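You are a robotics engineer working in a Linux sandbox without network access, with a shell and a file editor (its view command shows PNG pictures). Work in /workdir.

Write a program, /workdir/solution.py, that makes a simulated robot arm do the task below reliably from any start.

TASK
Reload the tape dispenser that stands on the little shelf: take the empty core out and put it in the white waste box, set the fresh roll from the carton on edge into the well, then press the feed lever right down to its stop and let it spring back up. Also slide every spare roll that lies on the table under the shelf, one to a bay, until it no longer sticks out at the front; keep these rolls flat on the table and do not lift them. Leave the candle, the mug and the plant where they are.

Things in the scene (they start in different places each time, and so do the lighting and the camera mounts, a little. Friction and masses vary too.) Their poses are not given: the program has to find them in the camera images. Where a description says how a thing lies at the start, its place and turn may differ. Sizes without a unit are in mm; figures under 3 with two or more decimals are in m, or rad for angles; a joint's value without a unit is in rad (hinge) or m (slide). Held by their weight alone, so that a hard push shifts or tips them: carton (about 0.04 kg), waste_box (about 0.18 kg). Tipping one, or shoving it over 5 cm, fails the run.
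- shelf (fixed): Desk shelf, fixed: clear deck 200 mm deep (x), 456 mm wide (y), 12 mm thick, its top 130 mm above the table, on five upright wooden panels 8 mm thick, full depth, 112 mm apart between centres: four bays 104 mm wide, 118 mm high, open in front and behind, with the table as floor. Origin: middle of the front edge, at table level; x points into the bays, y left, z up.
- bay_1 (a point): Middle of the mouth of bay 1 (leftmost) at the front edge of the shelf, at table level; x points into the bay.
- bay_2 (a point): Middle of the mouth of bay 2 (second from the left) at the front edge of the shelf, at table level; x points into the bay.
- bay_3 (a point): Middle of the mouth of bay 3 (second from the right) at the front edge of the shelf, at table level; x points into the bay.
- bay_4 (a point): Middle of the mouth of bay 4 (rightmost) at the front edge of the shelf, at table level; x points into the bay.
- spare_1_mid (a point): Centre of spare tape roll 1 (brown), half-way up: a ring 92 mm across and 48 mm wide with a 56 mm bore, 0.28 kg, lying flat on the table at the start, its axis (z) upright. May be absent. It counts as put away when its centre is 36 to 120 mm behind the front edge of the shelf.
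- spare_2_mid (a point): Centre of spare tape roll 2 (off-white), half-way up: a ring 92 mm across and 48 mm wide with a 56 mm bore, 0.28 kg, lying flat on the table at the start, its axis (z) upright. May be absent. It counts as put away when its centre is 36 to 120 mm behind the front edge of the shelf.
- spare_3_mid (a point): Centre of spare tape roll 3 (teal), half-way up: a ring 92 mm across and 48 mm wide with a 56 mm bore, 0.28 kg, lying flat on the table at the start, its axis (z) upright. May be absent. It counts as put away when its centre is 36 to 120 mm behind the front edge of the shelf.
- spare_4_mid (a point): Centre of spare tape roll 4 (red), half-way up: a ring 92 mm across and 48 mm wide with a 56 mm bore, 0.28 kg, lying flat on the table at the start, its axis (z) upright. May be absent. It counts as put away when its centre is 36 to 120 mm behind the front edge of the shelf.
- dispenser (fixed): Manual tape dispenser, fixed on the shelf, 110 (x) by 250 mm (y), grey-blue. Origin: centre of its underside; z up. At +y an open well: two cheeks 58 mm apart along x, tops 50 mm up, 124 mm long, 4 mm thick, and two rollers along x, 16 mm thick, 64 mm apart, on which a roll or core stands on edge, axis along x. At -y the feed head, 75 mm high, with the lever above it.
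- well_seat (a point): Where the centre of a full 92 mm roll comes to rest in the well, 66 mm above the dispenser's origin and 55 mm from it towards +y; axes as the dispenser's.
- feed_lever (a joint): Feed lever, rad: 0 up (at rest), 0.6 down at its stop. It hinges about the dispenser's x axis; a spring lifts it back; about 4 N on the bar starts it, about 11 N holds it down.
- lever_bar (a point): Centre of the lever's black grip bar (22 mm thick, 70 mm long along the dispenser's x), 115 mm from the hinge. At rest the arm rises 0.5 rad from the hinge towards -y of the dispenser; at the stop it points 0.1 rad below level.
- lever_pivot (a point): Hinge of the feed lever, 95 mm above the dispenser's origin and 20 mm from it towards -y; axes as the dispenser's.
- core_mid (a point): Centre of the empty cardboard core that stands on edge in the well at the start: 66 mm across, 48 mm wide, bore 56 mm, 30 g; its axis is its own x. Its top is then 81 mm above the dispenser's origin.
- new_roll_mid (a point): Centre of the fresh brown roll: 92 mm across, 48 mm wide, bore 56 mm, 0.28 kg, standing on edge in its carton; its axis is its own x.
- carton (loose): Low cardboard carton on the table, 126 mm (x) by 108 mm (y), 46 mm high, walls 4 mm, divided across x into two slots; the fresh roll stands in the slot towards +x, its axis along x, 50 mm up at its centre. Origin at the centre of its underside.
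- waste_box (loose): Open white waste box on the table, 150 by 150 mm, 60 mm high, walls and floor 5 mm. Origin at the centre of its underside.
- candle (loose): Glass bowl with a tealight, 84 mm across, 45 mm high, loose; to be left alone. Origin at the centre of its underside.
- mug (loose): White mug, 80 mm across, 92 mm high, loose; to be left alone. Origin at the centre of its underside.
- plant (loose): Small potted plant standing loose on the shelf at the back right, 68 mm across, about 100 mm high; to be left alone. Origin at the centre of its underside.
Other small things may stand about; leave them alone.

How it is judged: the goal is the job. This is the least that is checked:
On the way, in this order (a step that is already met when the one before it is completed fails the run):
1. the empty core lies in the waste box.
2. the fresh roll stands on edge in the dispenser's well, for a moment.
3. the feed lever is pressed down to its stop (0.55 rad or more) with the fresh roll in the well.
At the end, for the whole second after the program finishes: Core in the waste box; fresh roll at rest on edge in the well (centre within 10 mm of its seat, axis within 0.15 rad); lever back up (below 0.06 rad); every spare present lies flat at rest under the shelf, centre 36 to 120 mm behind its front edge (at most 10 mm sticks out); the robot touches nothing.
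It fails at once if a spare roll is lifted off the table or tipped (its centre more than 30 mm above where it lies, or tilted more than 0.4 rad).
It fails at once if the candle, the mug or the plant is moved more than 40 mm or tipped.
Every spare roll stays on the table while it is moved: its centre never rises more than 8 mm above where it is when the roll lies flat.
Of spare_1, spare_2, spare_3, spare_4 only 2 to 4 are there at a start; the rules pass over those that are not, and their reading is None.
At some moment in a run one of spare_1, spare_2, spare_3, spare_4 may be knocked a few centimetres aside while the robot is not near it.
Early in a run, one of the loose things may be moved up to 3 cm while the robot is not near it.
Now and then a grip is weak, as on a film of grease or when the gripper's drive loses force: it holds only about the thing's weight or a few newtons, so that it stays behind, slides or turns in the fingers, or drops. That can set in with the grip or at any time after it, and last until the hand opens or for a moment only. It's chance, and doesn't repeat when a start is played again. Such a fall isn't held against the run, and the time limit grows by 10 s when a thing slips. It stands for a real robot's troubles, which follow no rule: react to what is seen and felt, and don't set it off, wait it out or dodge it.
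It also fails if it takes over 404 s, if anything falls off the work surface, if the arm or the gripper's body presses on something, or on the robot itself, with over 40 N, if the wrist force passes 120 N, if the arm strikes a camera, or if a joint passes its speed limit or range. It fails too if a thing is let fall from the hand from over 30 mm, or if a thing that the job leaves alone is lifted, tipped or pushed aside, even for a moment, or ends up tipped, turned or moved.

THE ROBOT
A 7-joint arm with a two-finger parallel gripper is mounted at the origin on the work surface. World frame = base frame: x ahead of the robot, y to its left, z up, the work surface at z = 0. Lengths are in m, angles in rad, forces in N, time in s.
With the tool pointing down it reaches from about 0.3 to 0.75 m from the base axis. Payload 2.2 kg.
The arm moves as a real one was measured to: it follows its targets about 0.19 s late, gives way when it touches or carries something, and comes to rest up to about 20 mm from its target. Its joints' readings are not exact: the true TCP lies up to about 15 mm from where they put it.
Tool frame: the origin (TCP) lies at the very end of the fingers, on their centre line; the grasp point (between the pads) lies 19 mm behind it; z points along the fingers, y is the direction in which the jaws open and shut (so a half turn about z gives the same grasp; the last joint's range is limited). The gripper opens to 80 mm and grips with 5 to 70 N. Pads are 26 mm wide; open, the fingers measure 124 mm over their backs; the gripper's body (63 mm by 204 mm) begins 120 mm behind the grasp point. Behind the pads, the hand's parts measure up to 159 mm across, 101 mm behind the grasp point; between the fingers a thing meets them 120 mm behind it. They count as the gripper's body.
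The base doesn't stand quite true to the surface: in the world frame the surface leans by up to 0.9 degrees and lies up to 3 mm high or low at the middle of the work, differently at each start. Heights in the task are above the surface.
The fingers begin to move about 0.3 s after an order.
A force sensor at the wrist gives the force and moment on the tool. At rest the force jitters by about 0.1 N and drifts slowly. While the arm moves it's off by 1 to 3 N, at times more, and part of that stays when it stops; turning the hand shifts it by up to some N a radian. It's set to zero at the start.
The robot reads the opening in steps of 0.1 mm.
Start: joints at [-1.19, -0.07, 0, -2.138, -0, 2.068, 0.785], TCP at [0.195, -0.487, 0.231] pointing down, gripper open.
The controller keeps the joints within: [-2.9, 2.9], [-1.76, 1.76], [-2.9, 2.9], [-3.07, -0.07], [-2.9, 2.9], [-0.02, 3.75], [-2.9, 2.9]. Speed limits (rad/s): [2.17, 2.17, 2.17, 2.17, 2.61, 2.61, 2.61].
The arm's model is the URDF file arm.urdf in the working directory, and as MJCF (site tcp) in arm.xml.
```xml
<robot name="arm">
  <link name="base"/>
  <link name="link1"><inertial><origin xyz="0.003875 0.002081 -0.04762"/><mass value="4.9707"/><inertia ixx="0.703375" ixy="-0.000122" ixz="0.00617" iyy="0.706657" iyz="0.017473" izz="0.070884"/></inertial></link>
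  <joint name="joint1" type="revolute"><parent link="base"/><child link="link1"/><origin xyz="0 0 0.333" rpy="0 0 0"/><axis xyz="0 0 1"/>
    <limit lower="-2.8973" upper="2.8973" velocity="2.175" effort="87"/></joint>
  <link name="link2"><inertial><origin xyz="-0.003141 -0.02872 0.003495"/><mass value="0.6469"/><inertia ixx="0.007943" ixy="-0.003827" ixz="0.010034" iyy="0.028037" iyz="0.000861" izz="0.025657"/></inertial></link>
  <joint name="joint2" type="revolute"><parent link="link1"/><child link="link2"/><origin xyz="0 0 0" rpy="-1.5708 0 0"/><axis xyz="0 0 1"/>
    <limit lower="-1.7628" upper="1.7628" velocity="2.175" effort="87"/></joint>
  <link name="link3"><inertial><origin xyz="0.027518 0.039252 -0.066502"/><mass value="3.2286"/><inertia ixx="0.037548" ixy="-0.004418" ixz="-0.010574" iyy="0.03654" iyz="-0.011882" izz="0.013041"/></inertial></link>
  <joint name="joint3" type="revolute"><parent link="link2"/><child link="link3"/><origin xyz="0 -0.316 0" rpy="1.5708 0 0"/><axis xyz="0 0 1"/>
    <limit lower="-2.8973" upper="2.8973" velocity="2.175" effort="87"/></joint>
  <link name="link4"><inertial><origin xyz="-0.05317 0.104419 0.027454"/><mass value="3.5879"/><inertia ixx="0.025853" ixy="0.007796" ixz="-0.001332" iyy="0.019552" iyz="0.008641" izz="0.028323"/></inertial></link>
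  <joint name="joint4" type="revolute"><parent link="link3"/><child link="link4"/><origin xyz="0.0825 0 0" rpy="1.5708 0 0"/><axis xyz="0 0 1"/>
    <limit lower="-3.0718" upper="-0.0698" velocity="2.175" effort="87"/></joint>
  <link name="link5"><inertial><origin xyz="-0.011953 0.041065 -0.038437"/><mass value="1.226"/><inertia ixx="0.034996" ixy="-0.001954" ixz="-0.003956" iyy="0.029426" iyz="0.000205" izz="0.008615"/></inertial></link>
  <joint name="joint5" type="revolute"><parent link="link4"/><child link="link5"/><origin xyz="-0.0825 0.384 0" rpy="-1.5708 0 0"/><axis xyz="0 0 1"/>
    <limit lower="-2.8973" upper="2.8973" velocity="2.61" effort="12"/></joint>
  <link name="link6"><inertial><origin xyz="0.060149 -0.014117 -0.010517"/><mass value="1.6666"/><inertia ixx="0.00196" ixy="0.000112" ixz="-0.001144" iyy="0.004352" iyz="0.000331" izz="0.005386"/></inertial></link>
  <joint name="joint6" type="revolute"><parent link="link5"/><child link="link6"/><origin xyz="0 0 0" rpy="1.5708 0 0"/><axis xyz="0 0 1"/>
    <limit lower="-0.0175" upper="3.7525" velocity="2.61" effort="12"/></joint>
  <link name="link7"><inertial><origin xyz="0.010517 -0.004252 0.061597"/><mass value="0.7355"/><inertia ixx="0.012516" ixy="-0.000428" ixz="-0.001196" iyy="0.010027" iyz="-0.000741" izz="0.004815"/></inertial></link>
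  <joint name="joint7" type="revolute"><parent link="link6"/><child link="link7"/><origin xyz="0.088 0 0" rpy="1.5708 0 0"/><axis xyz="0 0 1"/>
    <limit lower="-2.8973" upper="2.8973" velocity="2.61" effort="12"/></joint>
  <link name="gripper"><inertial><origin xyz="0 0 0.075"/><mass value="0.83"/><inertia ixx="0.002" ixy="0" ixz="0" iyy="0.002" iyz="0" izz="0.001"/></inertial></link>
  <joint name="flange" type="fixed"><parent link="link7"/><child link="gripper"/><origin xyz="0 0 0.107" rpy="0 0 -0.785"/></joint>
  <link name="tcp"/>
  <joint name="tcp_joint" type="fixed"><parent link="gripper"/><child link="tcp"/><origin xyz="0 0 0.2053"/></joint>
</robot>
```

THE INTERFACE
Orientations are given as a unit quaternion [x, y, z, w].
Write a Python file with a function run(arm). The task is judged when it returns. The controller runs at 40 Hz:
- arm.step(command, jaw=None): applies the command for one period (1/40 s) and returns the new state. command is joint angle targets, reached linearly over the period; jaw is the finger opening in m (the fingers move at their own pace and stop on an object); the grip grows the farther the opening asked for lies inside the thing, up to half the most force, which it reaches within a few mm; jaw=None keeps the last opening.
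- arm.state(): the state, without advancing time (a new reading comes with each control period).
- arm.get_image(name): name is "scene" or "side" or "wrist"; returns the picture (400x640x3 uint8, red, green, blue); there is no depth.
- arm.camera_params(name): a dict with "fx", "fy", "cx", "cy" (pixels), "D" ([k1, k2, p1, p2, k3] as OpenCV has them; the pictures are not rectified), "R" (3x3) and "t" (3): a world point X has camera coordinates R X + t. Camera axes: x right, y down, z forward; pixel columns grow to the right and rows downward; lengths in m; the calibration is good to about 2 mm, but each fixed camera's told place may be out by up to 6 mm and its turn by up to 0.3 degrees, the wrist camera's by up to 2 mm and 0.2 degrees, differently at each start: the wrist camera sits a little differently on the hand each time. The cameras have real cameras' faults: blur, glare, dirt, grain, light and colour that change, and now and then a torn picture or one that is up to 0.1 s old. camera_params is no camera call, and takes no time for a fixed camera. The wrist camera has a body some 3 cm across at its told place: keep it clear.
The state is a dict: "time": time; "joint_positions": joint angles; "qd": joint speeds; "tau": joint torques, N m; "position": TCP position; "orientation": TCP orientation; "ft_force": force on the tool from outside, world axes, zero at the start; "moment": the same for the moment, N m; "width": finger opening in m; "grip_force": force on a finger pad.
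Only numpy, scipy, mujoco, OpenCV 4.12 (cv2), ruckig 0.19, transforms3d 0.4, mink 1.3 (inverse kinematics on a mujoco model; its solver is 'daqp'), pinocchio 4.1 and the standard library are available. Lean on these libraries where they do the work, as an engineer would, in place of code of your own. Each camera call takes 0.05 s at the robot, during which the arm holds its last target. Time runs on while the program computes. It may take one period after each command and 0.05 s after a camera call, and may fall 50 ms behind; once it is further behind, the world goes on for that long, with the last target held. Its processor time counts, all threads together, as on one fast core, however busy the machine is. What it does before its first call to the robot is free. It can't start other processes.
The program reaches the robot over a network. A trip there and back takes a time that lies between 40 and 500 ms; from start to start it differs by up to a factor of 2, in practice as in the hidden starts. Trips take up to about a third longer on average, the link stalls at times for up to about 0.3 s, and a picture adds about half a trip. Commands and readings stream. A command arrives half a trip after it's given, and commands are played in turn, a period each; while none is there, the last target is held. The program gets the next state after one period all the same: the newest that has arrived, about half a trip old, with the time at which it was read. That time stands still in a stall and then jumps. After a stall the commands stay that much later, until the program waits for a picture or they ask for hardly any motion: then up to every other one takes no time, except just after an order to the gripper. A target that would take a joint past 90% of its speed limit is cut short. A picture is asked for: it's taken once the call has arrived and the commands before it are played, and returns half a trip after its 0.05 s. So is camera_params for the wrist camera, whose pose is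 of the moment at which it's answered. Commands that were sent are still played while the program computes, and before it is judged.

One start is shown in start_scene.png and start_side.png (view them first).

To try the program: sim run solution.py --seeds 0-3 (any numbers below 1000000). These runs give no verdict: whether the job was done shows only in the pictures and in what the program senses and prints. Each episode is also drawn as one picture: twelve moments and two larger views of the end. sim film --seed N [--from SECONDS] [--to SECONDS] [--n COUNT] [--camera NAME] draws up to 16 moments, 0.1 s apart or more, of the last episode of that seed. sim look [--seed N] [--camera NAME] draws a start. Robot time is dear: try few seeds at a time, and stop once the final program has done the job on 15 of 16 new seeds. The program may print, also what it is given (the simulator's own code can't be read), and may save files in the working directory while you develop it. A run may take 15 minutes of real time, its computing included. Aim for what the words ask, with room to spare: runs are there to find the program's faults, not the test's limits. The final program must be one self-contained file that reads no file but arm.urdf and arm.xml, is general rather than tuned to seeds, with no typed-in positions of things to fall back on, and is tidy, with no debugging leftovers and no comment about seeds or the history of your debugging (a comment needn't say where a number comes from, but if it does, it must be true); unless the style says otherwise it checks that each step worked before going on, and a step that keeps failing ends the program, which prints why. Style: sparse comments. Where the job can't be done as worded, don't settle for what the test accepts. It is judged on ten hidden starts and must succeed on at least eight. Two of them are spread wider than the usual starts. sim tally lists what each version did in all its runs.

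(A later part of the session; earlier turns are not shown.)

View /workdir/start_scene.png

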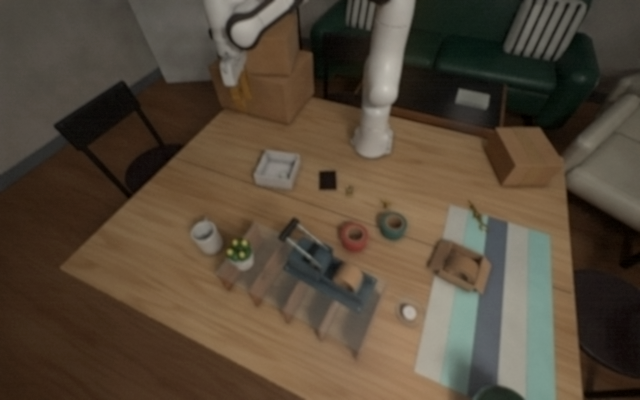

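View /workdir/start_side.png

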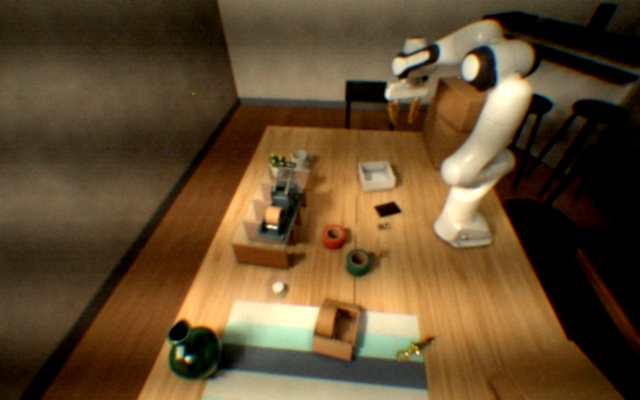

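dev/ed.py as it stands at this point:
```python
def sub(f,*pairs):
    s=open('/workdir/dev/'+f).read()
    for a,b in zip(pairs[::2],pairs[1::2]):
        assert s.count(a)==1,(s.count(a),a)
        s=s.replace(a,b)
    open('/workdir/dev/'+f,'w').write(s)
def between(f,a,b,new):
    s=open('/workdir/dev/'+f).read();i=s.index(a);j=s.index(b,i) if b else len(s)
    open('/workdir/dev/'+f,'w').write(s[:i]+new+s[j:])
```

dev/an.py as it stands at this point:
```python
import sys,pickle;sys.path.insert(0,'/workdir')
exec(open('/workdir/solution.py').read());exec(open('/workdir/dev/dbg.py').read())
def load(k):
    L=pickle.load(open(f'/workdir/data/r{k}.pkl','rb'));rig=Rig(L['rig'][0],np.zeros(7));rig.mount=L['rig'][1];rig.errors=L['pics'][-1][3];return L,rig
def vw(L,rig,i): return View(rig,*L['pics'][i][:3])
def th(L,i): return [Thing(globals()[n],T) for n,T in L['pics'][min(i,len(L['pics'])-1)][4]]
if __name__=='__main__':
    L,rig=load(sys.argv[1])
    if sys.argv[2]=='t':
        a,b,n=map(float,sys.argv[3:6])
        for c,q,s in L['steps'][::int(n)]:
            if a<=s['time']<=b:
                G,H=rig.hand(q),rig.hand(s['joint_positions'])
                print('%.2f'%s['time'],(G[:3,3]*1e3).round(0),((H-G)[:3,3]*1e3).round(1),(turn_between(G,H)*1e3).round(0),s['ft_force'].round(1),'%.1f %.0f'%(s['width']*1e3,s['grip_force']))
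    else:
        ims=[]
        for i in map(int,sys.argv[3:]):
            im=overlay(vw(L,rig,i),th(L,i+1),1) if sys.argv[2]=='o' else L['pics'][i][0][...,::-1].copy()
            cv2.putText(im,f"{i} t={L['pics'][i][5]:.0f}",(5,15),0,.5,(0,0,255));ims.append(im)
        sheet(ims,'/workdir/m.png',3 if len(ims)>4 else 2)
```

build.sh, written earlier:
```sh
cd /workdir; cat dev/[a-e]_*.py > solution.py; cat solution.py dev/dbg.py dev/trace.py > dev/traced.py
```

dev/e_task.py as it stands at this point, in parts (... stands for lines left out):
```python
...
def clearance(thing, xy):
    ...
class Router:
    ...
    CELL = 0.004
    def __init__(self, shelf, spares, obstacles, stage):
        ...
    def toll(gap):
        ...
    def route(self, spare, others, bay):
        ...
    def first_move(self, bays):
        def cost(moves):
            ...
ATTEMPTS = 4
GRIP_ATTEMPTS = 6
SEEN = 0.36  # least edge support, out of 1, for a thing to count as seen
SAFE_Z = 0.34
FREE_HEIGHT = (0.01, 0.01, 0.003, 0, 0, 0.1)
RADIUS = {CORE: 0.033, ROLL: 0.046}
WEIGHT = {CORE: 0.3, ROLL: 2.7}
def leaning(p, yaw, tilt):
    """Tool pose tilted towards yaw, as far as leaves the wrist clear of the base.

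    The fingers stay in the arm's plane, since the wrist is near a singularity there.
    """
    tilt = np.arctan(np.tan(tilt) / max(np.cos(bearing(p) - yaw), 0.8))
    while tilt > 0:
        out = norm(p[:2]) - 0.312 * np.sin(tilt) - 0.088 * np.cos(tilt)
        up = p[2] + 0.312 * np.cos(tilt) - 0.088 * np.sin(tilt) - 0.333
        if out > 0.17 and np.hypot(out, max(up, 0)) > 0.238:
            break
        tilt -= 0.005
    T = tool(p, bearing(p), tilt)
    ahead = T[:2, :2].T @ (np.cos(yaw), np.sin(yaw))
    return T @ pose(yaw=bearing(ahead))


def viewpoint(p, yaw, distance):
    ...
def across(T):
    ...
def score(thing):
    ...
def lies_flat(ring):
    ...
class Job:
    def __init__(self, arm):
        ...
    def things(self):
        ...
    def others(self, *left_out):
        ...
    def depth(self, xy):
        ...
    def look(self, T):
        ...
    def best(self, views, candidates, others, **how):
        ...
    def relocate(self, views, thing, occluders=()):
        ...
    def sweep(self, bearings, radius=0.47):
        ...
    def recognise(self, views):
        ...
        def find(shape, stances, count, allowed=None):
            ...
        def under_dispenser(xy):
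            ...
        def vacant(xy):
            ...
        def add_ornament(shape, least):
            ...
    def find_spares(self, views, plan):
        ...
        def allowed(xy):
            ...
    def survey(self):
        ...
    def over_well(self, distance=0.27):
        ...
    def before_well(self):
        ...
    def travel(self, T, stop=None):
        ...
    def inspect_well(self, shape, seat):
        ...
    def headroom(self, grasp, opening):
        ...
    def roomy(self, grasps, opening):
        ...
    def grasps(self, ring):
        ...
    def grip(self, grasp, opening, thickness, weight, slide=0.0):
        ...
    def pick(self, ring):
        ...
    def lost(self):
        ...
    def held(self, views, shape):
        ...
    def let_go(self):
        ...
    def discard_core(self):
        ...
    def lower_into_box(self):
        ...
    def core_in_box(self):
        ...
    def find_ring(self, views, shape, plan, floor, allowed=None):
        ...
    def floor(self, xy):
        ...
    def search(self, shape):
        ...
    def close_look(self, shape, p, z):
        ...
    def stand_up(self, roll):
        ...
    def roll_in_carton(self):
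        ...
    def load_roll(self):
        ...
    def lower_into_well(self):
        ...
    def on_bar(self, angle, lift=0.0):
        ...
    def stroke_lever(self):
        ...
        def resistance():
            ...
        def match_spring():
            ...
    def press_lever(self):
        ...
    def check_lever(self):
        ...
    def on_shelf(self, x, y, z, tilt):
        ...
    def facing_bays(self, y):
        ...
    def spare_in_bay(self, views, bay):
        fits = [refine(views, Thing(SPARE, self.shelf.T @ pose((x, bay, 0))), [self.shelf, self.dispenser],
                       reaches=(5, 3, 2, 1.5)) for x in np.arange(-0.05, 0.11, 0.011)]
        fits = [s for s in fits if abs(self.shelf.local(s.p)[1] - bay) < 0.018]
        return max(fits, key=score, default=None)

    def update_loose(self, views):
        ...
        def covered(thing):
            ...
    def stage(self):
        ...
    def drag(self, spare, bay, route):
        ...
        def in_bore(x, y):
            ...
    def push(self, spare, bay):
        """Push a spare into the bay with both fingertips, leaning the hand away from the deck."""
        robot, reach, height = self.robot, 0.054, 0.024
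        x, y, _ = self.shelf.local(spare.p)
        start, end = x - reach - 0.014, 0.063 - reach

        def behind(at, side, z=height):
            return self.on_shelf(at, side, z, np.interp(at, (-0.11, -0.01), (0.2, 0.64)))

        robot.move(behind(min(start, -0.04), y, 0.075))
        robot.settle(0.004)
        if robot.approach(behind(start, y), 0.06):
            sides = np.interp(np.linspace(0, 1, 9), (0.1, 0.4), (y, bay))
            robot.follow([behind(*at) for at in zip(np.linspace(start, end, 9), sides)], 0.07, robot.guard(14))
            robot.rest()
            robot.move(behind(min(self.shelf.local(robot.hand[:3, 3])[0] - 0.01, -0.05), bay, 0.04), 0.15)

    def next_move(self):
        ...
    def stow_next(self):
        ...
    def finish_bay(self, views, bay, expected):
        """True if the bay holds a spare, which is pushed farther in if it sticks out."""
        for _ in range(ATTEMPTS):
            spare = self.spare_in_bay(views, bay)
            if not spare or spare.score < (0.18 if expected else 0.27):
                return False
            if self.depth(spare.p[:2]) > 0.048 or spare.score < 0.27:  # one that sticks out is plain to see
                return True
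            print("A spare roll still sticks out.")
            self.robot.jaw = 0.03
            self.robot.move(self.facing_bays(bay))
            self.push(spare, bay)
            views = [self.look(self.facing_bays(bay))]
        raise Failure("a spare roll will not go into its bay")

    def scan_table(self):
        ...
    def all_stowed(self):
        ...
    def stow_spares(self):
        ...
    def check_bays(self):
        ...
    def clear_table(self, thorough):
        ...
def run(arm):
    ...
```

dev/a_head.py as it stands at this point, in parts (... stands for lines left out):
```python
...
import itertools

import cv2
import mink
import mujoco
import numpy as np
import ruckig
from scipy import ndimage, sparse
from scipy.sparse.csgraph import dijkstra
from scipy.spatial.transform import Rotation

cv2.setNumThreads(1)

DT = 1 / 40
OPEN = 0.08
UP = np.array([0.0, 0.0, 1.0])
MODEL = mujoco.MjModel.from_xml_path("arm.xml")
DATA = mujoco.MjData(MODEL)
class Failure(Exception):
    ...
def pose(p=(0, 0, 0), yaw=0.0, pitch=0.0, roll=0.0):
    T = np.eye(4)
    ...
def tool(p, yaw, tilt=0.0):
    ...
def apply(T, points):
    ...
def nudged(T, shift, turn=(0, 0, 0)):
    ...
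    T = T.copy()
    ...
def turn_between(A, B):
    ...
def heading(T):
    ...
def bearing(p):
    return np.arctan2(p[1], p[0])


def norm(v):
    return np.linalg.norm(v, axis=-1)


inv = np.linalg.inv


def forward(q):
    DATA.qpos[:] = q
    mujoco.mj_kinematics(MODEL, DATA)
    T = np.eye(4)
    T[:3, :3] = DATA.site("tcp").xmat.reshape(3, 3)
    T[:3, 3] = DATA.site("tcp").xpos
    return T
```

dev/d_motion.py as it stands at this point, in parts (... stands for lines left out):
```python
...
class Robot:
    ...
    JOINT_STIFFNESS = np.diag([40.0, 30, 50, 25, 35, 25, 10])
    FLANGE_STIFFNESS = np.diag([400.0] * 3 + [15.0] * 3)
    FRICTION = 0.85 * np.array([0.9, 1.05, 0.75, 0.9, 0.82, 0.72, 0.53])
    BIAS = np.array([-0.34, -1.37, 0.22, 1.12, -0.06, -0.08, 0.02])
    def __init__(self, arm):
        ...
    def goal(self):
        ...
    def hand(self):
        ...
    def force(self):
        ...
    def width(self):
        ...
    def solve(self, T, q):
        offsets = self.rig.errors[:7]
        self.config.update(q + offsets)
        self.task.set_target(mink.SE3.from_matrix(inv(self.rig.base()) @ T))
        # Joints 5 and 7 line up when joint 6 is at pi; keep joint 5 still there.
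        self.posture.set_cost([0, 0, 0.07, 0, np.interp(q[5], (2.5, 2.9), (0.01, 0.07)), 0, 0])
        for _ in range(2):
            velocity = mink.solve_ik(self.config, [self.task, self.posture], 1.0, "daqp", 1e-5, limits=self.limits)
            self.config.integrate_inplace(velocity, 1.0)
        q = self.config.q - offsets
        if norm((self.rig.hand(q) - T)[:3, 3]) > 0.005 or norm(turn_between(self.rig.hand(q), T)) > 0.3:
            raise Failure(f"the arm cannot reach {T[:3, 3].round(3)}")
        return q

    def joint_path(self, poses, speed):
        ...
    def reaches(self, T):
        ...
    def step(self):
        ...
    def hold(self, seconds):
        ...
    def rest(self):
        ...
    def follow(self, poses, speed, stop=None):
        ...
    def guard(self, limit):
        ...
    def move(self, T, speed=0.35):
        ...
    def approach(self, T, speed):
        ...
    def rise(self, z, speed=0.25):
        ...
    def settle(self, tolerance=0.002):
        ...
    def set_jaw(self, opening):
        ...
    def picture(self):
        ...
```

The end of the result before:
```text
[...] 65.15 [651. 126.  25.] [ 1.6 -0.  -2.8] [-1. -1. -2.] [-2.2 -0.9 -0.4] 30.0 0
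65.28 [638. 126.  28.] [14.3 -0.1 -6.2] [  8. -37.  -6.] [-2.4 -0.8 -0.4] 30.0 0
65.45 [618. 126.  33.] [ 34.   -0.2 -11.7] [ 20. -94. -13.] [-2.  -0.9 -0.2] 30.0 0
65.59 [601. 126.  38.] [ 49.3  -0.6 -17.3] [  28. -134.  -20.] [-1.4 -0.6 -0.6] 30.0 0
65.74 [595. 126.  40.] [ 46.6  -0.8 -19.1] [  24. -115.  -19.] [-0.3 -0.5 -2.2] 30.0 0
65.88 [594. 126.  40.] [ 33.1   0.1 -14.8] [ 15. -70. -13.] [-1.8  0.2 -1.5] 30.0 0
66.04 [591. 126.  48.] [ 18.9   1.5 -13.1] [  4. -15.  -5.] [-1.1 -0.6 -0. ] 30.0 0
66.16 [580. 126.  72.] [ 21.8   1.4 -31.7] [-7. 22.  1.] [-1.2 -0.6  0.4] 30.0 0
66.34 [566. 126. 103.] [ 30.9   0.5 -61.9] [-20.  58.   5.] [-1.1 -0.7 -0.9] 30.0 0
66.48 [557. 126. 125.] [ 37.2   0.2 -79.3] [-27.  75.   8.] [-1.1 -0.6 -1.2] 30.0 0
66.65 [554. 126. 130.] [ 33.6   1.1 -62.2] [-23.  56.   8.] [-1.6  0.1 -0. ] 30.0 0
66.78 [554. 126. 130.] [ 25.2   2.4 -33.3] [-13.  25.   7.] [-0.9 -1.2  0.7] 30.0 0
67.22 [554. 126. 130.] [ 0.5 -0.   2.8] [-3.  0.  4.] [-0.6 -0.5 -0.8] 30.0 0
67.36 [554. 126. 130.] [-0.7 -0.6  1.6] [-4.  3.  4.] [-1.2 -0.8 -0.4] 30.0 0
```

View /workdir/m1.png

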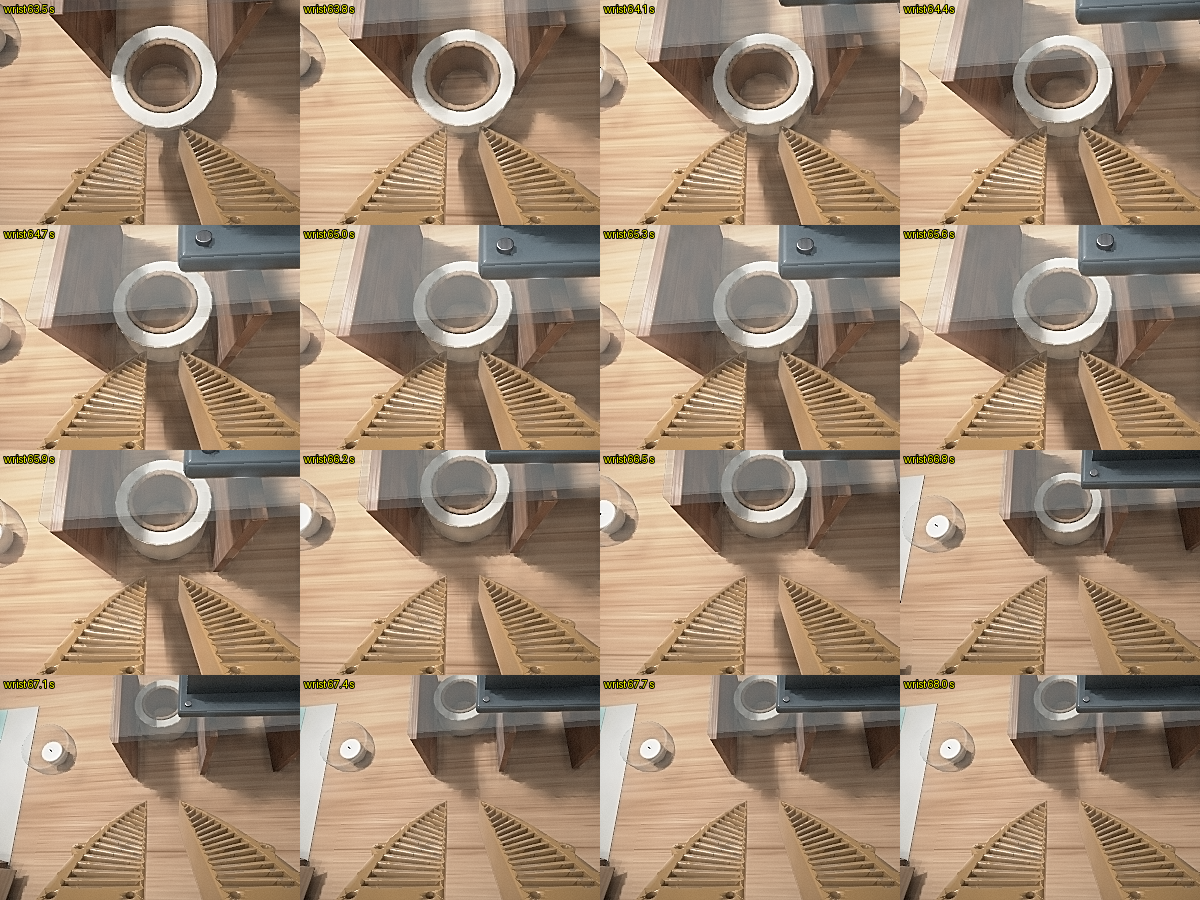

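```bash
cd /workdir/dev; python - <<'E'
from ed import *
sub('e_task.py','np.arange(-0.05, 0.11, 0.011)','np.arange(-0.05, 0.14, 0.011)','0.063 - reach','0.061 - reach',
'''            if self.depth(spare.p[:2]) > 0.048 or''','''            if self.depth(spare.p[:2]) > 0.12 and spare.score > SEEN:
                print("A spare roll lies too deep in its bay, where the hand cannot reach it.")
            if self.depth(spare.p[:2]) > 0.048 or''')
E
sh build.sh; cd ..; cat > dev/t8.py <<'E'
from an import *
for k,i in (('21171',36),('22328',37),('21204',42),('16621',34),('20886',37),('20806',35),('20195',42)):
    L,rig=load(k);j=Job.__new__(Job);j.shelf,j.dispenser=th(L,i)[:2];o=[]
    for n,b in enumerate(BAYS_Y):
        s=j.spare_in_bay([vw(L,rig,i+n//2*2+a) for a in(0,1)],b);o.append('%4.0f %.2f |'%(j.depth(s.p[:2])*1e3,s.score))
    print(k,*o)
E
OPENBLAS_NUM_THREADS=1 python dev/t8.py
```

```text
21171  116 0.49 |  129 0.23 |  130 0.30 |   59 0.46 |
22328   66 0.37 |   67 0.32 |   64 0.42 |  -56 0.09 |
21204   67 0.37 |   66 0.38 |  137 0.58 |   63 0.34 |
16621   62 0.34 |   64 0.46 |  104 0.40 |   26 0.09 |
20886   64 0.45 |   63 0.38 |   66 0.31 |   67 0.43 |
20806   16 0.11 |   64 0.38 |   64 0.43 |   63 0.45 |
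20195  121 0.17 |   60 0.46 |   59 0.29 |   -5 0.08 |
```

```bash
cd /workdir/dev; python - <<'E'
from ed import *
sub('e_task.py','''        return max(fits, key=score''','''        for spare in fits:  # a mere sliver of a roll would fit the edge of the deck
            shown = np.mean([len(view.visible_edges(spare, fixtures)[0]) for view in views])
            spare.score *= min(1.0, shown / 60)
        return max(fits, key=score''','''        fits = [refine(views, Thing(SPARE, self.shelf.T @ pose((x, bay, 0))), [self.shelf, self.dispenser],
                       reaches=(5, 3, 2, 1.5)) for x''','''        fixtures = [self.shelf, self.dispenser]
        fits = [refine(views, Thing(SPARE, self.shelf.T @ pose((x, bay, 0))), fixtures, reaches=(5, 3, 2, 1.5))
                for x''')
E
sh build.sh; cd ..; cat >> dev/t8.py <<'E'
L,rig=load('20454');j.shelf,j.dispenser=th(L,13)[:2]
for b in BAYS_Y:
    s=j.spare_in_bay([vw(L,rig,13)],b);print(j.depth(s.p[:2]),s.score)
E
OPENBLAS_NUM_THREADS=1 python dev/t8.py
```

```text
21171  116 0.49 |    7 0.11 |   71 0.15 |   59 0.46 |
22328   66 0.37 |   67 0.32 |   64 0.42 |  -56 0.09 |
21204   67 0.37 |   66 0.38 |   64 0.48 |   63 0.34 |
16621   62 0.34 |   64 0.46 |   63 0.35 |   26 0.09 |
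20886   64 0.45 |   63 0.38 |   66 0.31 |   67 0.43 |
20806   16 0.11 |   64 0.38 |   64 0.43 |   63 0.45 |
20195    8 0.07 |   60 0.46 |   59 0.29 |   -5 0.08 |
0.028107901667513202 0.11969936938535437
0.05890608395225143 0.1292837909136743
0.04890688803543423 0.17739508279569846
0.027631036324015475 0.06667297647784332
```

```bash
cd /workdir/dev; python - <<'E'
from ed import *
sub('e_task.py','''# a mere sliver of a roll would fit the edge of the deck
            shown = np.mean([len(view.visible_edges(spare, fixtures)[0]) for view in views])
            spare.score *=''','''# far in, only a sliver may show, and that would fit the edge of the deck too
            if self.depth(spare.p[:2]) > 0.075:
                shown = np.mean([len(view.visible_edges(spare, fixtures)[0]) for view in views])
                spare.score *=''')
E
sh build.sh; cd ..; OPENBLAS_NUM_THREADS=1 python dev/t8.py;  sim run solution.py --seeds 200-207
```

```text
21171  116 0.49 |    7 0.11 |   71 0.15 |   59 0.46 |
22328   66 0.37 |   67 0.32 |   64 0.42 |  -56 0.09 |
21204   67 0.37 |   66 0.38 |   64 0.48 |   63 0.34 |
16621   62 0.34 |   64 0.46 |   63 0.35 |   26 0.09 |
20886   64 0.45 |   63 0.38 |   66 0.31 |   67 0.43 |
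20806   16 0.11 |   64 0.38 |   64 0.43 |   63 0.45 |
20195    8 0.07 |   60 0.46 |   59 0.29 |   -5 0.08 |
0.07442121810527128 0.1962548855937196
0.05890608395225143 0.1292837909136743
0.07061433427064369 0.2076290840007767
0.027631036324015475 0.06667297647784332
seed 200: ran (216.95 s, 23.94 s of it while the program computed)
  peaks (forces smoothed over 0.04 s; joint_speed as a share of its limit): {'wrist_N': 17.7, 'joint_speed': 0.57}
  printed:
    Done.
seed 201: ran (185.94 s, 20.34 s of it while the program computed)
  peaks (forces smoothed over 0.04 s; joint_speed as a share of its limit): {'wrist_N': 19.68, 'joint_speed': 0.47}
  printed:
    Done.
seed 202: ran (223.25 s, 26.68 s of it while the program computed)
  peaks (forces smoothed over 0.04 s; joint_speed as a share of its limit): {'wrist_N': 18.84, 'joint_speed': 0.57}
  printed:
    Searching for the fresh roll.
    Done.
seed 203: ran (196.69 s, 20.52 s of it while the program computed)
  peaks (forces smoothed over 0.04 s; joint_speed as a share of its limit): {'wrist_N': 19.66, 'joint_speed': 0.49}
  printed:
    Done.
seed 204: ran (195.74 s, 19.83 s of it while the program computed)
  peaks (forces smoothed over 0.04 s; joint_speed as a share of its limit): {'wrist_N': 19.66, 'joint_speed': 0.48}
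  printed:
    Done.
seed 205: ran (189.4 s, 19.4 s of it while the program computed)
  peaks (forces smoothed over 0.04 s; joint_speed as a share of its limit): {'wrist_N': 20.68, 'joint_speed': 0.58}
  printed:
    Stopped: the arm cannot reach [ 0.684 -0.232  0.353].
seed 206: ran (200.19 s, 18.83 s of it while the program computed)
  peaks (forces smoothed over 0.04 s; joint_speed as a share of its limit): {'wrist_N': 17.73, 'joint_speed': 0.58}
  printed:
    No firm grip on the ring.
    No firm grip on the ring.
    Done.
seed 207: ran (227.16 s, 22.72 s of it while the program computed)
  peaks (forces smoothed over 0.04 s; joint_speed as a share of its limit): {'wrist_N': 19.78, 'joint_speed': 0.56}
  printed:
    Done.
seed 200 drawn, picture: /workdir/pics/film_49_200.png
seed 201 drawn, picture: /workdir/pics/film_49_201.png
seed 202 drawn, picture: /workdir/pics/film_49_202.png
seed 203 drawn, picture: /workdir/pics/film_49_203.png
seed 204 drawn, picture: /workdir/pics/film_49_204.png
seed 205 drawn, picture: /workdir/pics/film_49_205.png
seed 206 drawn, picture: /workdir/pics/film_49_206.png
seed 207 drawn, picture: /workdir/pics/film_49_207.png
8 run
```

```bash
cd /workdir/dev; python - <<'E'
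from ed import *
sub('a_head.py','''def forward(q):''','''def wrist_from_shoulder(T):
    """How far out and up the wrist lies when the hand is at T and in the arm's plane."""
    out, up = T[:2, 2] @ T[:2, 3] / norm(T[:2, 3]), T[2, 2]
    return np.array([norm(T[:2, 3]) - 0.312 * out + 0.088 * up, T[2, 3] - 0.312 * up - 0.088 * out - 0.333])


def within_reach(T):
    """T with the fingers swung outwards just enough to keep the elbow bent."""
    axis = np.cross(T[:3, 3], UP) / norm(T[:2, 3])
    for _ in range(200):
        if norm(wrist_from_shoulder(T)) < 0.7:
            break
        T = nudged(T, 0, 0.002 * axis)
    return T


def forward(q):''','''inv = np.linalg.inv


''','','from scipy import ndimage','from numpy.linalg import inv\nfrom scipy import ndimage')
sub('d_motion.py','        offsets = self.rig.errors[:7]\n','        T, offsets = within_reach(T), self.rig.errors[:7]\n')
sub('e_task.py','''        out = norm(p[:2]) - 0.312 * np.sin(tilt) - 0.088 * np.cos(tilt)
        up = p[2] + 0.312 * np.cos(tilt) - 0.088 * np.sin(tilt) - 0.333
''','''        out, up = wrist_from_shoulder(tool(p, bearing(p), tilt))
''')
E
sh build.sh; cd ..; cat > dev/t9.py <<'E'
from an import *
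L,rig=load('21171')
class A:
    def state(s): return dict(L['steps'][0][2])
    def camera_params(s,n): return rig.params
rng=np.random.default_rng(0);bad=0;lo=np.full(7,9.);hi=-lo
for it in range(60):
    j=Job(A());r=j.robot;sx=rng.choice([.45,.48,.66,.70]);sy=rng.uniform(-.17,.17);a=rng.uniform(-.2,.2)
    j.shelf=Thing(SHELF,pose((sx,sy,0),a));j.dispenser=Thing(DISPENSER,j.shelf.T@pose((.063,rng.uniform(.01,.08),DECK),rng.uniform(-.15,.15)))
    s=rng.choice([-1,1]);j.box=Thing(WASTE_BOX,pose((rng.uniform(.3,.53),s*rng.uniform(.25,.53),0),rng.uniform(-.4,.4)));j.carton=Thing(CARTON,pose((rng.uniform(.3,.53),-s*rng.uniform(.25,.53),0),rng.uniform(-.8,.8)))
    def go(n,T):
        global lo,hi
        try:
            P,t=r.joint_path([T],.3);r.q=P[-1];lo=np.minimum(lo,P.min(0));hi=np.maximum(hi,P.max(0));e=norm(turn_between(r.goal,T))
            if e>(.04 if n in('seat','roll','box','bore','push') else .3):print(it,n,T[:3,3],'turn %.2f'%e)
        except Failure as f: print(it,n,f)
    for b in (-.85,-.45,0,.4,.8): go('sw',leaning((.47*np.cos(b),.47*np.sin(b),.42),.8*b,.2))
    go('ow',j.over_well(.36));go('f',nudged(j.facing_bays(0),UP*.2));go('f',j.facing_bays(0))
    for b in BAYS_Y[::3]+BAYS_Y[1:2]:
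        go('hi',j.on_shelf(-.2,b,.3,.15));go('bore',j.on_shelf(-.11,b,.02,.33));go('bore',j.on_shelf(-.03,b,.02,.33));go('l',j.on_shelf(-.12,b,.11,.36));go('push',j.on_shelf(-.118,b,.024,.2));go('push',j.on_shelf(.007,b,.024,.64))
        h=j.headroom(r.goal@pose((0,0,-.012)),.03)
        if h<.002: print(it,'headroom',sx,round(sy,2),b,r.goal[2,0].round(2),j.dispenser.local(apply(r.goal,(.071,-.013,-.1845))))
        go('f',j.facing_bays(b))
    go('bw',j.before_well());go('ow',j.over_well());W=tool(apply(j.dispenser.T,SEAT),across(j.dispenser.T));go('seat',W);go('up',nudged(W,UP*.08));go('bw',j.before_well())
    go('vb',viewpoint(j.box.p+UP*.06,across(j.box.T),.36));go('box',tool(j.box.p+UP*.05,across(j.box.T)));go('vb',viewpoint(j.box.p+UP*.04,across(j.box.T),.33))
    V=viewpoint(apply(j.carton.T,SLOT),across(j.carton.T),.36);go('vc',nudged(V,-.08*j.carton.T[:3,0]));go('roll',tool(apply(j.carton.T,SLOT),across(j.carton.T)));go('bw',j.before_well());go('up',nudged(W,UP*.08))
    go('bar',j.on_bar(0,.035));go('bar',j.on_bar(.6));go('vl',viewpoint(apply(j.dispenser.T,lever_bar(0)),across(j.dispenser.T),.25))
print(lo,hi)
E
OPENBLAS_NUM_THREADS=1 python dev/t9.py; f=$(sim film --seed 202 --from 108 --to 168 --n 16 --camera wrist | awk '{print $2}'); cp $f m1.png
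```

View /workdir/m1.png

```text
0 headroom 0.7 -0.08 0.168 0.57 [-0.0945  0.1362  0.0831]
0 headroom 0.7 -0.08 -0.168 0.59 [-0.1215 -0.1322  0.0816]
0 headroom 0.7 -0.08 0.056 0.59 [-0.1048  0.0466  0.0848]
1 headroom 0.66 0.12 0.168 0.5 [-0.1027  0.0251  0.0733]
1 headroom 0.66 0.12 -0.168 0.59 [-0.0858 -0.2421  0.0849]
1 headroom 0.66 0.12 0.056 0.54 [-0.098  -0.066   0.0793]
1 seat [0.7486 0.2226 0.196 ] turn 0.05
2 push [0.4492 0.2182 0.024 ] turn 0.09
2 headroom 0.45 0.05 0.168 0.48 [-0.0711  0.1055  0.0866]
2 headroom 0.45 0.05 -0.168 0.5 [-0.1104 -0.1426  0.0837]
2 headroom 0.45 0.05 0.056 0.47 [-0.0782  0.0244  0.0904]
3 headroom 0.66 0.01 0.168 0.57 [-0.0952  0.1013  0.0825]
3 headroom 0.66 0.01 -0.168 0.59 [-0.1283 -0.1621  0.0816]
3 headroom 0.66 0.01 0.056 0.59 [-0.1077  0.0132  0.0847]
4 headroom 0.7 0.13 0.168 0.53 [-0.1082  0.0408  0.0769]
4 headroom 0.7 0.13 -0.168 0.6 [-0.0813 -0.2288  0.0848]
4 headroom 0.7 0.13 0.056 0.56 [-0.1002 -0.0505  0.0816]
4 seat [0.7812 0.2326 0.196 ] turn 0.15
5 headroom 0.66 -0.02 0.168 0.59 [-0.1266  0.1233  0.0849]
5 headroom 0.66 -0.02 -0.168 0.56 [-0.0874 -0.1403  0.0738]
5 headroom 0.66 -0.02 0.056 0.6 [-0.115   0.0361  0.0837]
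6 headroom 0.7 0.15 0.168 0.53 [-0.0994  0.0985  0.0781]
6 headroom 0.7 0.15 -0.168 0.6 [-0.116  -0.1721  0.0846]
6 headroom 0.7 0.15 0.056 0.57 [-0.1061  0.0072  0.0823]
6 seat [0.7647 0.2193 0.196 ] turn 0.09
7 push [0.4897 0.3205 0.024 ] turn 0.08
7 headroom 0.48 0.15 0.168 0.45 [-0.0863  0.0382  0.0784]
7 headroom 0.48 0.15 -0.168 0.53 [-0.0938 -0.2162  0.088 ]
7 push [0.4879 0.2085 0.024 ] turn 0.08
7 headroom 0.48 0.15 0.056 0.49 [-0.0897 -0.0487  0.0851]
8 push [0.4283 0.2446 0.024 ] turn 0.06
8 headroom 0.45 0.08 0.168 0.49 [-0.0956  0.047   0.0876]
8 push [ 0.4855 -0.0865  0.024 ] turn 0.06
8 headroom 0.45 0.08 -0.168 0.49 [-0.0595 -0.2014  0.0819]
8 headroom 0.45 0.08 0.056 0.48 [-0.079  -0.0337  0.0903]
9 push [0.5049 0.1595 0.024 ] turn 0.08
9 headroom 0.48 -0.01 0.168 0.49 [-0.0815  0.0721  0.0853]
9 push [ 0.469  -0.1746  0.024 ] turn 0.08
9 headroom 0.48 -0.01 -0.168 0.52 [-0.116  -0.1763  0.0839]
9 push [0.4929 0.0481 0.024 ] turn 0.07
9 headroom 0.48 -0.01 0.056 0.52 [-0.0951 -0.0111  0.0886]
10 headroom 0.45 -0.16 0.168 0.39 [-0.0497  0.1802  0.0911]
10 push [ 0.4717 -0.3271  0.024 ] turn 0.11
10 headroom 0.45 -0.16 -0.168 0.39 [-0.0838 -0.0742  0.0648]
10 headroom 0.45 -0.16 0.056 0.45 [-0.0687  0.0956  0.0859]
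11 push [0.4528 0.3266 0.024 ] turn 0.11
11 headroom 0.45 0.16 0.168 0.43 [-0.0877  0.0687  0.0799]
11 headroom 0.45 0.16 -0.168 0.46 [-0.0642 -0.184   0.0901]
11 push [0.4556 0.2146 0.024 ] turn 0.11
11 headroom 0.45 0.16 0.056 0.47 [-0.0849 -0.018   0.0864]
12 headroom 0.7 0.02 0.168 0.57 [-0.0968  0.1028  0.0822]
12 headroom 0.7 0.02 -0.168 0.59 [-0.1251 -0.165   0.0825]
12 headroom 0.7 0.02 0.056 0.59 [-0.1075  0.0132  0.0846]
13 headroom 0.7 -0.03 0.168 0.6 [-0.0929  0.1732  0.0847]
13 headroom 0.7 -0.03 -0.168 0.55 [-0.1142 -0.0969  0.0715]
13 headroom 0.7 -0.03 0.056 0.59 [-0.1011  0.0844  0.0824]
13 vl [ 0.8067 -0.1835  0.3451] turn 0.33
14 headroom 0.66 0.07 0.168 0.59 [-0.0928  0.1479  0.0847]
14 headroom 0.66 0.07 -0.168 0.57 [-0.1202 -0.117   0.0767]
14 headroom 0.66 0.07 0.056 0.6 [-0.1033  0.0602  0.0845]
15 headroom 0.45 -0.08 0.168 0.39 [-0.0621  0.1047  0.0918]
15 push [ 0.4812 -0.2435  0.024 ] turn 0.13
15 headroom 0.45 -0.08 -0.168 0.41 [-0.0802 -0.1513  0.0703]
15 headroom 0.45 -0.08 0.056 0.41 [-0.0674  0.015   0.0894]
16 push [0.4584 0.3226 0.024 ] turn 0.06
16 headroom 0.48 0.16 0.168 0.5 [-0.0861  0.0689  0.0832]
16 push [ 0.5154 -0.0085  0.024 ] turn 0.06
16 headroom 0.48 0.16 -0.168 0.54 [-0.117  -0.1816  0.0845]
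16 push [0.4774 0.2122 0.024 ] turn 0.06
16 headroom 0.48 0.16 0.056 0.53 [-0.0981 -0.0155  0.0873]
17 headroom 0.7 0.02 0.168 0.58 [-0.1069  0.125   0.0841]
17 headroom 0.7 0.02 -0.168 0.58 [-0.1089 -0.1445  0.0796]
17 headroom 0.7 0.02 0.056 0.6 [-0.1088  0.0352  0.0849]
18 headroom 0.66 0.03 0.168 0.56 [-0.1002  0.1118  0.0818]
18 headroom 0.66 0.03 -0.168 0.59 [-0.1169 -0.1532  0.0822]
18 headroom 0.66 0.03 0.056 0.59 [-0.1072  0.0229  0.0845]
19 headroom 0.66 -0.11 0.168 0.59 [-0.0985  0.1551  0.0849]
19 headroom 0.66 -0.11 -0.168 0.56 [-0.1137 -0.1117  0.075 ]
19 headroom 0.66 -0.11 0.056 0.6 [-0.1049  0.0669  0.084 ]
20 headroom 0.7 -0.13 0.168 0.58 [-0.0925  0.1454  0.0843]
20 headroom 0.7 -0.13 -0.168 0.58 [-0.1222 -0.1235  0.0795]
20 headroom 0.7 -0.13 0.056 0.6 [-0.1036  0.056   0.0848]
21 headroom 0.45 0.0 0.168 0.47 [-0.0784  0.1385  0.0899]
21 push [ 0.4764 -0.1635  0.024 ] turn 0.11
21 headroom 0.45 0.0 -0.168 0.46 [-0.0879 -0.1148  0.0784]
21 headroom 0.45 0.0 0.056 0.44 [-0.0721  0.0528  0.091 ]
22 headroom 0.45 -0.01 0.168 0.46 [-0.074   0.1083  0.0905]
22 push [ 0.478  -0.1722  0.024 ] turn 0.12
22 headroom 0.45 -0.01 -0.168 0.46 [-0.0914 -0.1454  0.0773]
22 headroom 0.45 -0.01 0.056 0.43 [-0.0704  0.0215  0.091 ]
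23 push [0.4922 0.1628 0.024 ] turn 0.08
23 headroom 0.48 -0.0 0.168 0.5 [-0.0986  0.0525  0.0866]
23 push [ 0.4818 -0.1731  0.024 ] turn 0.08
23 headroom 0.48 -0.0 -0.168 0.51 [-0.0685 -0.1965  0.0818]
23 push [0.4887 0.0508 0.024 ] turn 0.05
23 headroom 0.48 -0.0 0.056 0.53 [-0.0907 -0.0308  0.0887]
24 push [0.4842 0.14   0.024 ] turn 0.08
24 headroom 0.48 -0.03 0.168 0.52 [-0.096   0.1265  0.088 ]
24 push [ 0.4898 -0.1959  0.024 ] turn 0.08
24 headroom 0.48 -0.03 -0.168 0.5 [-0.0876 -0.1247  0.0787]
24 headroom 0.48 -0.03 0.056 0.53 [-0.0954  0.0434  0.0884]
25 push [0.4621 0.2846 0.024 ] turn 0.12
25 headroom 0.45 0.12 0.168 0.43 [-0.0765  0.0394  0.0812]
25 headroom 0.45 0.12 -0.168 0.44 [-0.1045 -0.213   0.0902]
25 push [0.4587 0.1727 0.024 ] turn 0.05
25 headroom 0.45 0.12 0.056 0.48 [-0.0927 -0.044   0.0871]
26 headroom 0.7 0.09 0.168 0.57 [-0.1102  0.114   0.0826]
26 headroom 0.7 0.09 -0.168 0.59 [-0.1037 -0.1558  0.0822]
26 headroom 0.7 0.09 0.056 0.59 [-0.1093  0.0235  0.0847]
26 seat [0.7627 0.1643 0.196 ] turn 0.04
27 push [0.4652 0.2301 0.024 ] turn 0.08
27 headroom 0.48 0.06 0.168 0.51 [-0.0906  0.0677  0.0868]
27 push [ 0.5086 -0.1031  0.024 ] turn 0.08
27 headroom 0.48 0.06 -0.168 0.51 [-0.0974 -0.1833  0.081 ]
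27 push [0.4797 0.119  0.024 ] turn 0.06
27 headroom 0.48 0.06 0.056 0.53 [-0.095  -0.0159  0.0886]
28 headroom 0.66 -0.05 0.168 0.57 [-0.099   0.1087  0.0831]
28 headroom 0.66 -0.05 -0.168 0.59 [-0.1205 -0.1562  0.0807]
28 headroom 0.66 -0.05 0.056 0.59 [-0.1075  0.0202  0.0849]
29 headroom 0.7 0.02 0.168 0.58 [-0.1152  0.0557  0.0836]
29 headroom 0.7 0.02 -0.168 0.59 [-0.0826 -0.2118  0.0807]
29 headroom 0.7 0.02 0.056 0.59 [-0.1055 -0.0337  0.0849]
29 seat [0.7706 0.149  0.196 ] turn 0.06
30 headroom 0.66 -0.1 0.168 0.59 [-0.1242  0.1442  0.0849]
30 headroom 0.66 -0.1 -0.168 0.55 [-0.0934 -0.1213  0.0733]
30 headroom 0.66 -0.1 0.056 0.6 [-0.1154  0.0565  0.0834]
31 push [0.4472 0.2418 0.024 ] turn 0.11
31 headroom 0.45 0.07 0.168 0.47 [-0.0942  0.0616  0.0858]
31 headroom 0.45 0.07 -0.168 0.5 [-0.0638 -0.1879  0.0849]
31 headroom 0.45 0.07 0.056 0.49 [-0.0829 -0.0193  0.0897]
32 push [0.5113 0.2319 0.024 ] turn 0.10
32 headroom 0.48 0.07 0.168 0.45 [-0.0797  0.0798  0.0804]
32 headroom 0.48 0.07 -0.168 0.51 [-0.1003 -0.1728  0.0882]
32 push [0.495  0.1211 0.024 ] turn 0.09
32 headroom 0.48 0.07 0.056 0.49 [-0.089  -0.0062  0.0865]
33 headroom 0.7 -0.15 0.168 0.58 [-0.1167  0.0888  0.0843]
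33 headroom 0.7 -0.15 -0.168 0.58 [-0.0914 -0.1809  0.0794]
33 headroom 0.7 -0.15 0.056 0.6 [-0.1095 -0.0011  0.0848]
33 seat [ 0.787  -0.0549  0.196 ] turn 0.07
34 push [0.5148 0.2413 0.024 ] turn 0.10
34 headroom 0.48 0.08 0.168 0.43 [-0.0827  0.0677  0.0791]
34 headroom 0.48 0.08 -0.168 0.49 [-0.0852 -0.1862  0.0895]
34 push [0.4962 0.1308 0.024 ] turn 0.10
34 headroom 0.48 0.08 0.056 0.48 [-0.087  -0.0191  0.0858]
35 headroom 0.45 -0.04 0.168 0.5 [-0.0834  0.0836  0.0884]
35 push [ 0.4548 -0.205   0.024 ] turn 0.08
35 headroom 0.45 -0.04 -0.168 0.48 [-0.0955 -0.1679  0.0798]
35 headroom 0.45 -0.04 0.056 0.45 [-0.0764 -0.      0.0909]
36 headroom 0.66 -0.14 0.168 0.6 [-0.1206  0.123   0.0848]
36 headroom 0.66 -0.14 -0.168 0.55 [-0.0923 -0.1437  0.0725]
36 headroom 0.66 -0.14 0.056 0.59 [-0.1126  0.035   0.083 ]
37 headroom 0.48 -0.11 0.168 0.53 [-0.0872  0.0995  0.0886]
37 push [ 0.4928 -0.2788  0.024 ] turn 0.09
37 headroom 0.48 -0.11 -0.168 0.46 [-0.098  -0.1553  0.071 ]
37 push [ 0.4851 -0.0549  0.024 ] turn 0.04
37 headroom 0.48 -0.11 0.056 0.53 [-0.0924  0.0161  0.0863]
38 push [0.4851 0.1192 0.024 ] turn 0.08
38 headroom 0.48 -0.05 0.168 0.52 [-0.0821  0.133   0.0883]
38 push [ 0.4889 -0.2167  0.024 ] turn 0.08
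38 headroom 0.48 -0.05 -0.168 0.49 [-0.1007 -0.1181  0.0773]
38 headroom 0.48 -0.05 0.056 0.53 [-0.0904  0.0504  0.0881]
39 push [0.4793 0.1389 0.024 ] turn 0.08
39 headroom 0.48 -0.03 0.168 0.52 [-0.0902  0.0946  0.0883]
39 push [ 0.4947 -0.1968  0.024 ] turn 0.08
39 headroom 0.48 -0.03 -0.168 0.49 [-0.0944 -0.1571  0.0775]
39 headroom 0.48 -0.03 0.056 0.53 [-0.0938  0.0116  0.0882]
40 headroom 0.7 -0.1 0.168 0.59 [-0.1077  0.1386  0.083 ]
40 headroom 0.7 -0.1 -0.168 0.51 [-0.1024 -0.1343  0.0648]
40 headroom 0.7 -0.1 0.056 0.58 [-0.1071  0.0494  0.0788]
41 headroom 0.7 0.06 0.168 0.56 [-0.1043  0.0805  0.0817]
41 headroom 0.7 0.06 -0.168 0.59 [-0.1126 -0.189   0.083 ]
41 headroom 0.7 0.06 0.056 0.58 [-0.1083 -0.0099  0.0843]
41 seat [0.7674 0.1623 0.196 ] turn 0.06
42 headroom 0.66 0.05 0.168 0.59 [-0.1169  0.089   0.0844]
42 headroom 0.66 0.05 -0.168 0.57 [-0.0912 -0.1758  0.0777]
42 headroom 0.66 0.05 0.056 0.6 [-0.1097  0.0009  0.0847]
43 headroom 0.45 -0.15 0.168 0.38 [-0.0641  0.1167  0.0912]
43 push [ 0.4753 -0.3133  0.024 ] turn 0.12
43 headroom 0.45 -0.15 -0.168 0.39 [-0.0731 -0.1398  0.0652]
43 headroom 0.45 -0.15 0.056 0.43 [-0.074   0.0297  0.0865]
44 headroom 0.66 0.06 0.168 0.57 [-0.103   0.1034  0.0829]
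44 headroom 0.66 0.06 -0.168 0.59 [-0.1145 -0.1621  0.0811]
44 headroom 0.66 0.06 0.056 0.59 [-0.1082  0.0147  0.0848]
45 headroom 0.7 0.02 0.168 0.6 [-0.0952  0.1404  0.0849]
45 headroom 0.7 0.02 -0.168 0.56 [-0.1192 -0.129   0.0736]
45 headroom 0.7 0.02 0.056 0.6 [-0.1043  0.0516  0.0833]
46 push [0.4303 0.3273 0.024 ] turn 0.09
46 headroom 0.45 0.16 0.168 0.47 [-0.0858  0.0427  0.0833]
46 headroom 0.45 0.16 -0.168 0.52 [-0.0987 -0.2089  0.086 ]
46 push [0.448  0.2168 0.024 ] turn 0.08
46 headroom 0.45 0.16 0.056 0.51 [-0.0919 -0.0422  0.088 ]
47 push [0.4782 0.1661 0.024 ] turn 0.11
47 headroom 0.45 0.0 0.168 0.46 [-0.0818  0.0944  0.0855]
47 headroom 0.45 0.0 -0.168 0.47 [-0.0834 -0.1585  0.0869]
47 headroom 0.45 0.0 0.056 0.47 [-0.0805  0.0137  0.0901]
48 headroom 0.66 -0.01 0.168 0.6 [-0.0978  0.12    0.0848]
48 headroom 0.66 -0.01 -0.168 0.54 [-0.1191 -0.1461  0.0709]
48 headroom 0.66 -0.01 0.056 0.59 [-0.1061  0.0326  0.0825]
49 push [0.4693 0.2923 0.024 ] turn 0.12
49 headroom 0.45 0.13 0.168 0.41 [-0.0774  0.0573  0.0794]
49 headroom 0.45 0.13 -0.168 0.41 [-0.072  -0.1966  0.0913]
49 push [0.4611 0.1806 0.024 ] turn 0.07
49 headroom 0.45 0.13 0.056 0.46 [-0.0842 -0.0283  0.0862]
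50 headroom 0.7 -0.03 0.168 0.58 [-0.102   0.1218  0.0837]
50 headroom 0.7 -0.03 -0.168 0.59 [-0.115  -0.1474  0.0805]
50 headroom 0.7 -0.03 0.056 0.59 [-0.1076  0.032   0.0849]
51 headroom 0.66 -0.11 0.168 0.58 [-0.1238  0.1167  0.0843]
51 headroom 0.66 -0.11 -0.168 0.58 [-0.0893 -0.1478  0.0784]
51 headroom 0.66 -0.11 0.056 0.6 [-0.1137  0.0285  0.0848]
52 push [0.4755 0.1172 0.024 ] turn 0.05
52 headroom 0.45 -0.05 0.168 0.49 [-0.0726  0.1187  0.0876]
52 push [ 0.4384 -0.2167  0.024 ] turn 0.05
52 headroom 0.45 -0.05 -0.168 0.49 [-0.105  -0.1307  0.082 ]
52 headroom 0.45 -0.05 0.056 0.46 [-0.0751  0.0363  0.0908]
53 push [0.4671 0.2479 0.024 ] turn 0.08
53 headroom 0.48 0.08 0.168 0.5 [-0.1005  0.0708  0.0859]
53 push [ 0.5068 -0.0858  0.024 ] turn 0.07
53 headroom 0.48 0.08 -0.168 0.52 [-0.0743 -0.1789  0.0824]
53 push [0.4803 0.1366 0.024 ] turn 0.07
53 headroom 0.48 0.08 0.056 0.53 [-0.0937 -0.0131  0.0885]
54 push [0.473  0.1629 0.024 ] turn 0.08
54 headroom 0.48 -0.01 0.168 0.52 [-0.0781  0.127   0.0882]
54 push [ 0.501  -0.1719  0.024 ] turn 0.08
54 headroom 0.48 -0.01 -0.168 0.49 [-0.1056 -0.123   0.078 ]
54 headroom 0.48 -0.01 0.056 0.53 [-0.0894  0.0447  0.0883]
55 headroom 0.45 -0.13 0.168 0.41 [-0.0832  0.162   0.0914]
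55 push [ 0.4683 -0.2979  0.024 ] turn 0.12
55 headroom 0.45 -0.13 -0.168 0.41 [-0.0716 -0.0941  0.0684]
55 headroom 0.45 -0.13 0.056 0.44 [-0.0816  0.0739  0.088 ]
56 headroom 0.7 -0.09 0.168 0.58 [-0.1033  0.0891  0.084 ]
56 headroom 0.7 -0.09 -0.168 0.58 [-0.1173 -0.1806  0.08  ]
56 headroom 0.7 -0.09 0.056 0.59 [-0.1092 -0.0008  0.0849]
57 push [0.4701 0.309  0.024 ] turn 0.07
57 headroom 0.48 0.14 0.168 0.49 [-0.0788  0.0988  0.0824]
57 push [ 0.5038 -0.0253  0.024 ] turn 0.07
57 headroom 0.48 0.14 -0.168 0.54 [-0.1165 -0.1508  0.0857]
57 push [0.4813 0.1976 0.024 ] turn 0.07
57 headroom 0.48 0.14 0.056 0.52 [-0.093   0.0144  0.0871]
58 push [0.5125 0.2522 0.024 ] turn 0.10
58 headroom 0.48 0.09 0.168 0.43 [-0.076   0.0811  0.0788]
58 headroom 0.48 0.09 -0.168 0.49 [-0.1003 -0.1718  0.0895]
58 push [0.4955 0.1415 0.024 ] turn 0.10
58 headroom 0.48 0.09 0.056 0.48 [-0.0877 -0.0052  0.0856]
59 headroom 0.66 -0.0 0.168 0.58 [-0.1146  0.066   0.0838]
59 headroom 0.66 -0.0 -0.168 0.58 [-0.0888 -0.1983  0.0794]
59 headroom 0.66 -0.0 0.056 0.59 [-0.1074 -0.0222  0.0849]
[-1.19   -1.0939 -0.0693 -2.9863 -0.0836  1.4724 -2.3397] [ 0.9871  0.8806  0.0584 -0.9264  0.2448  3.6755  1.7119]
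```

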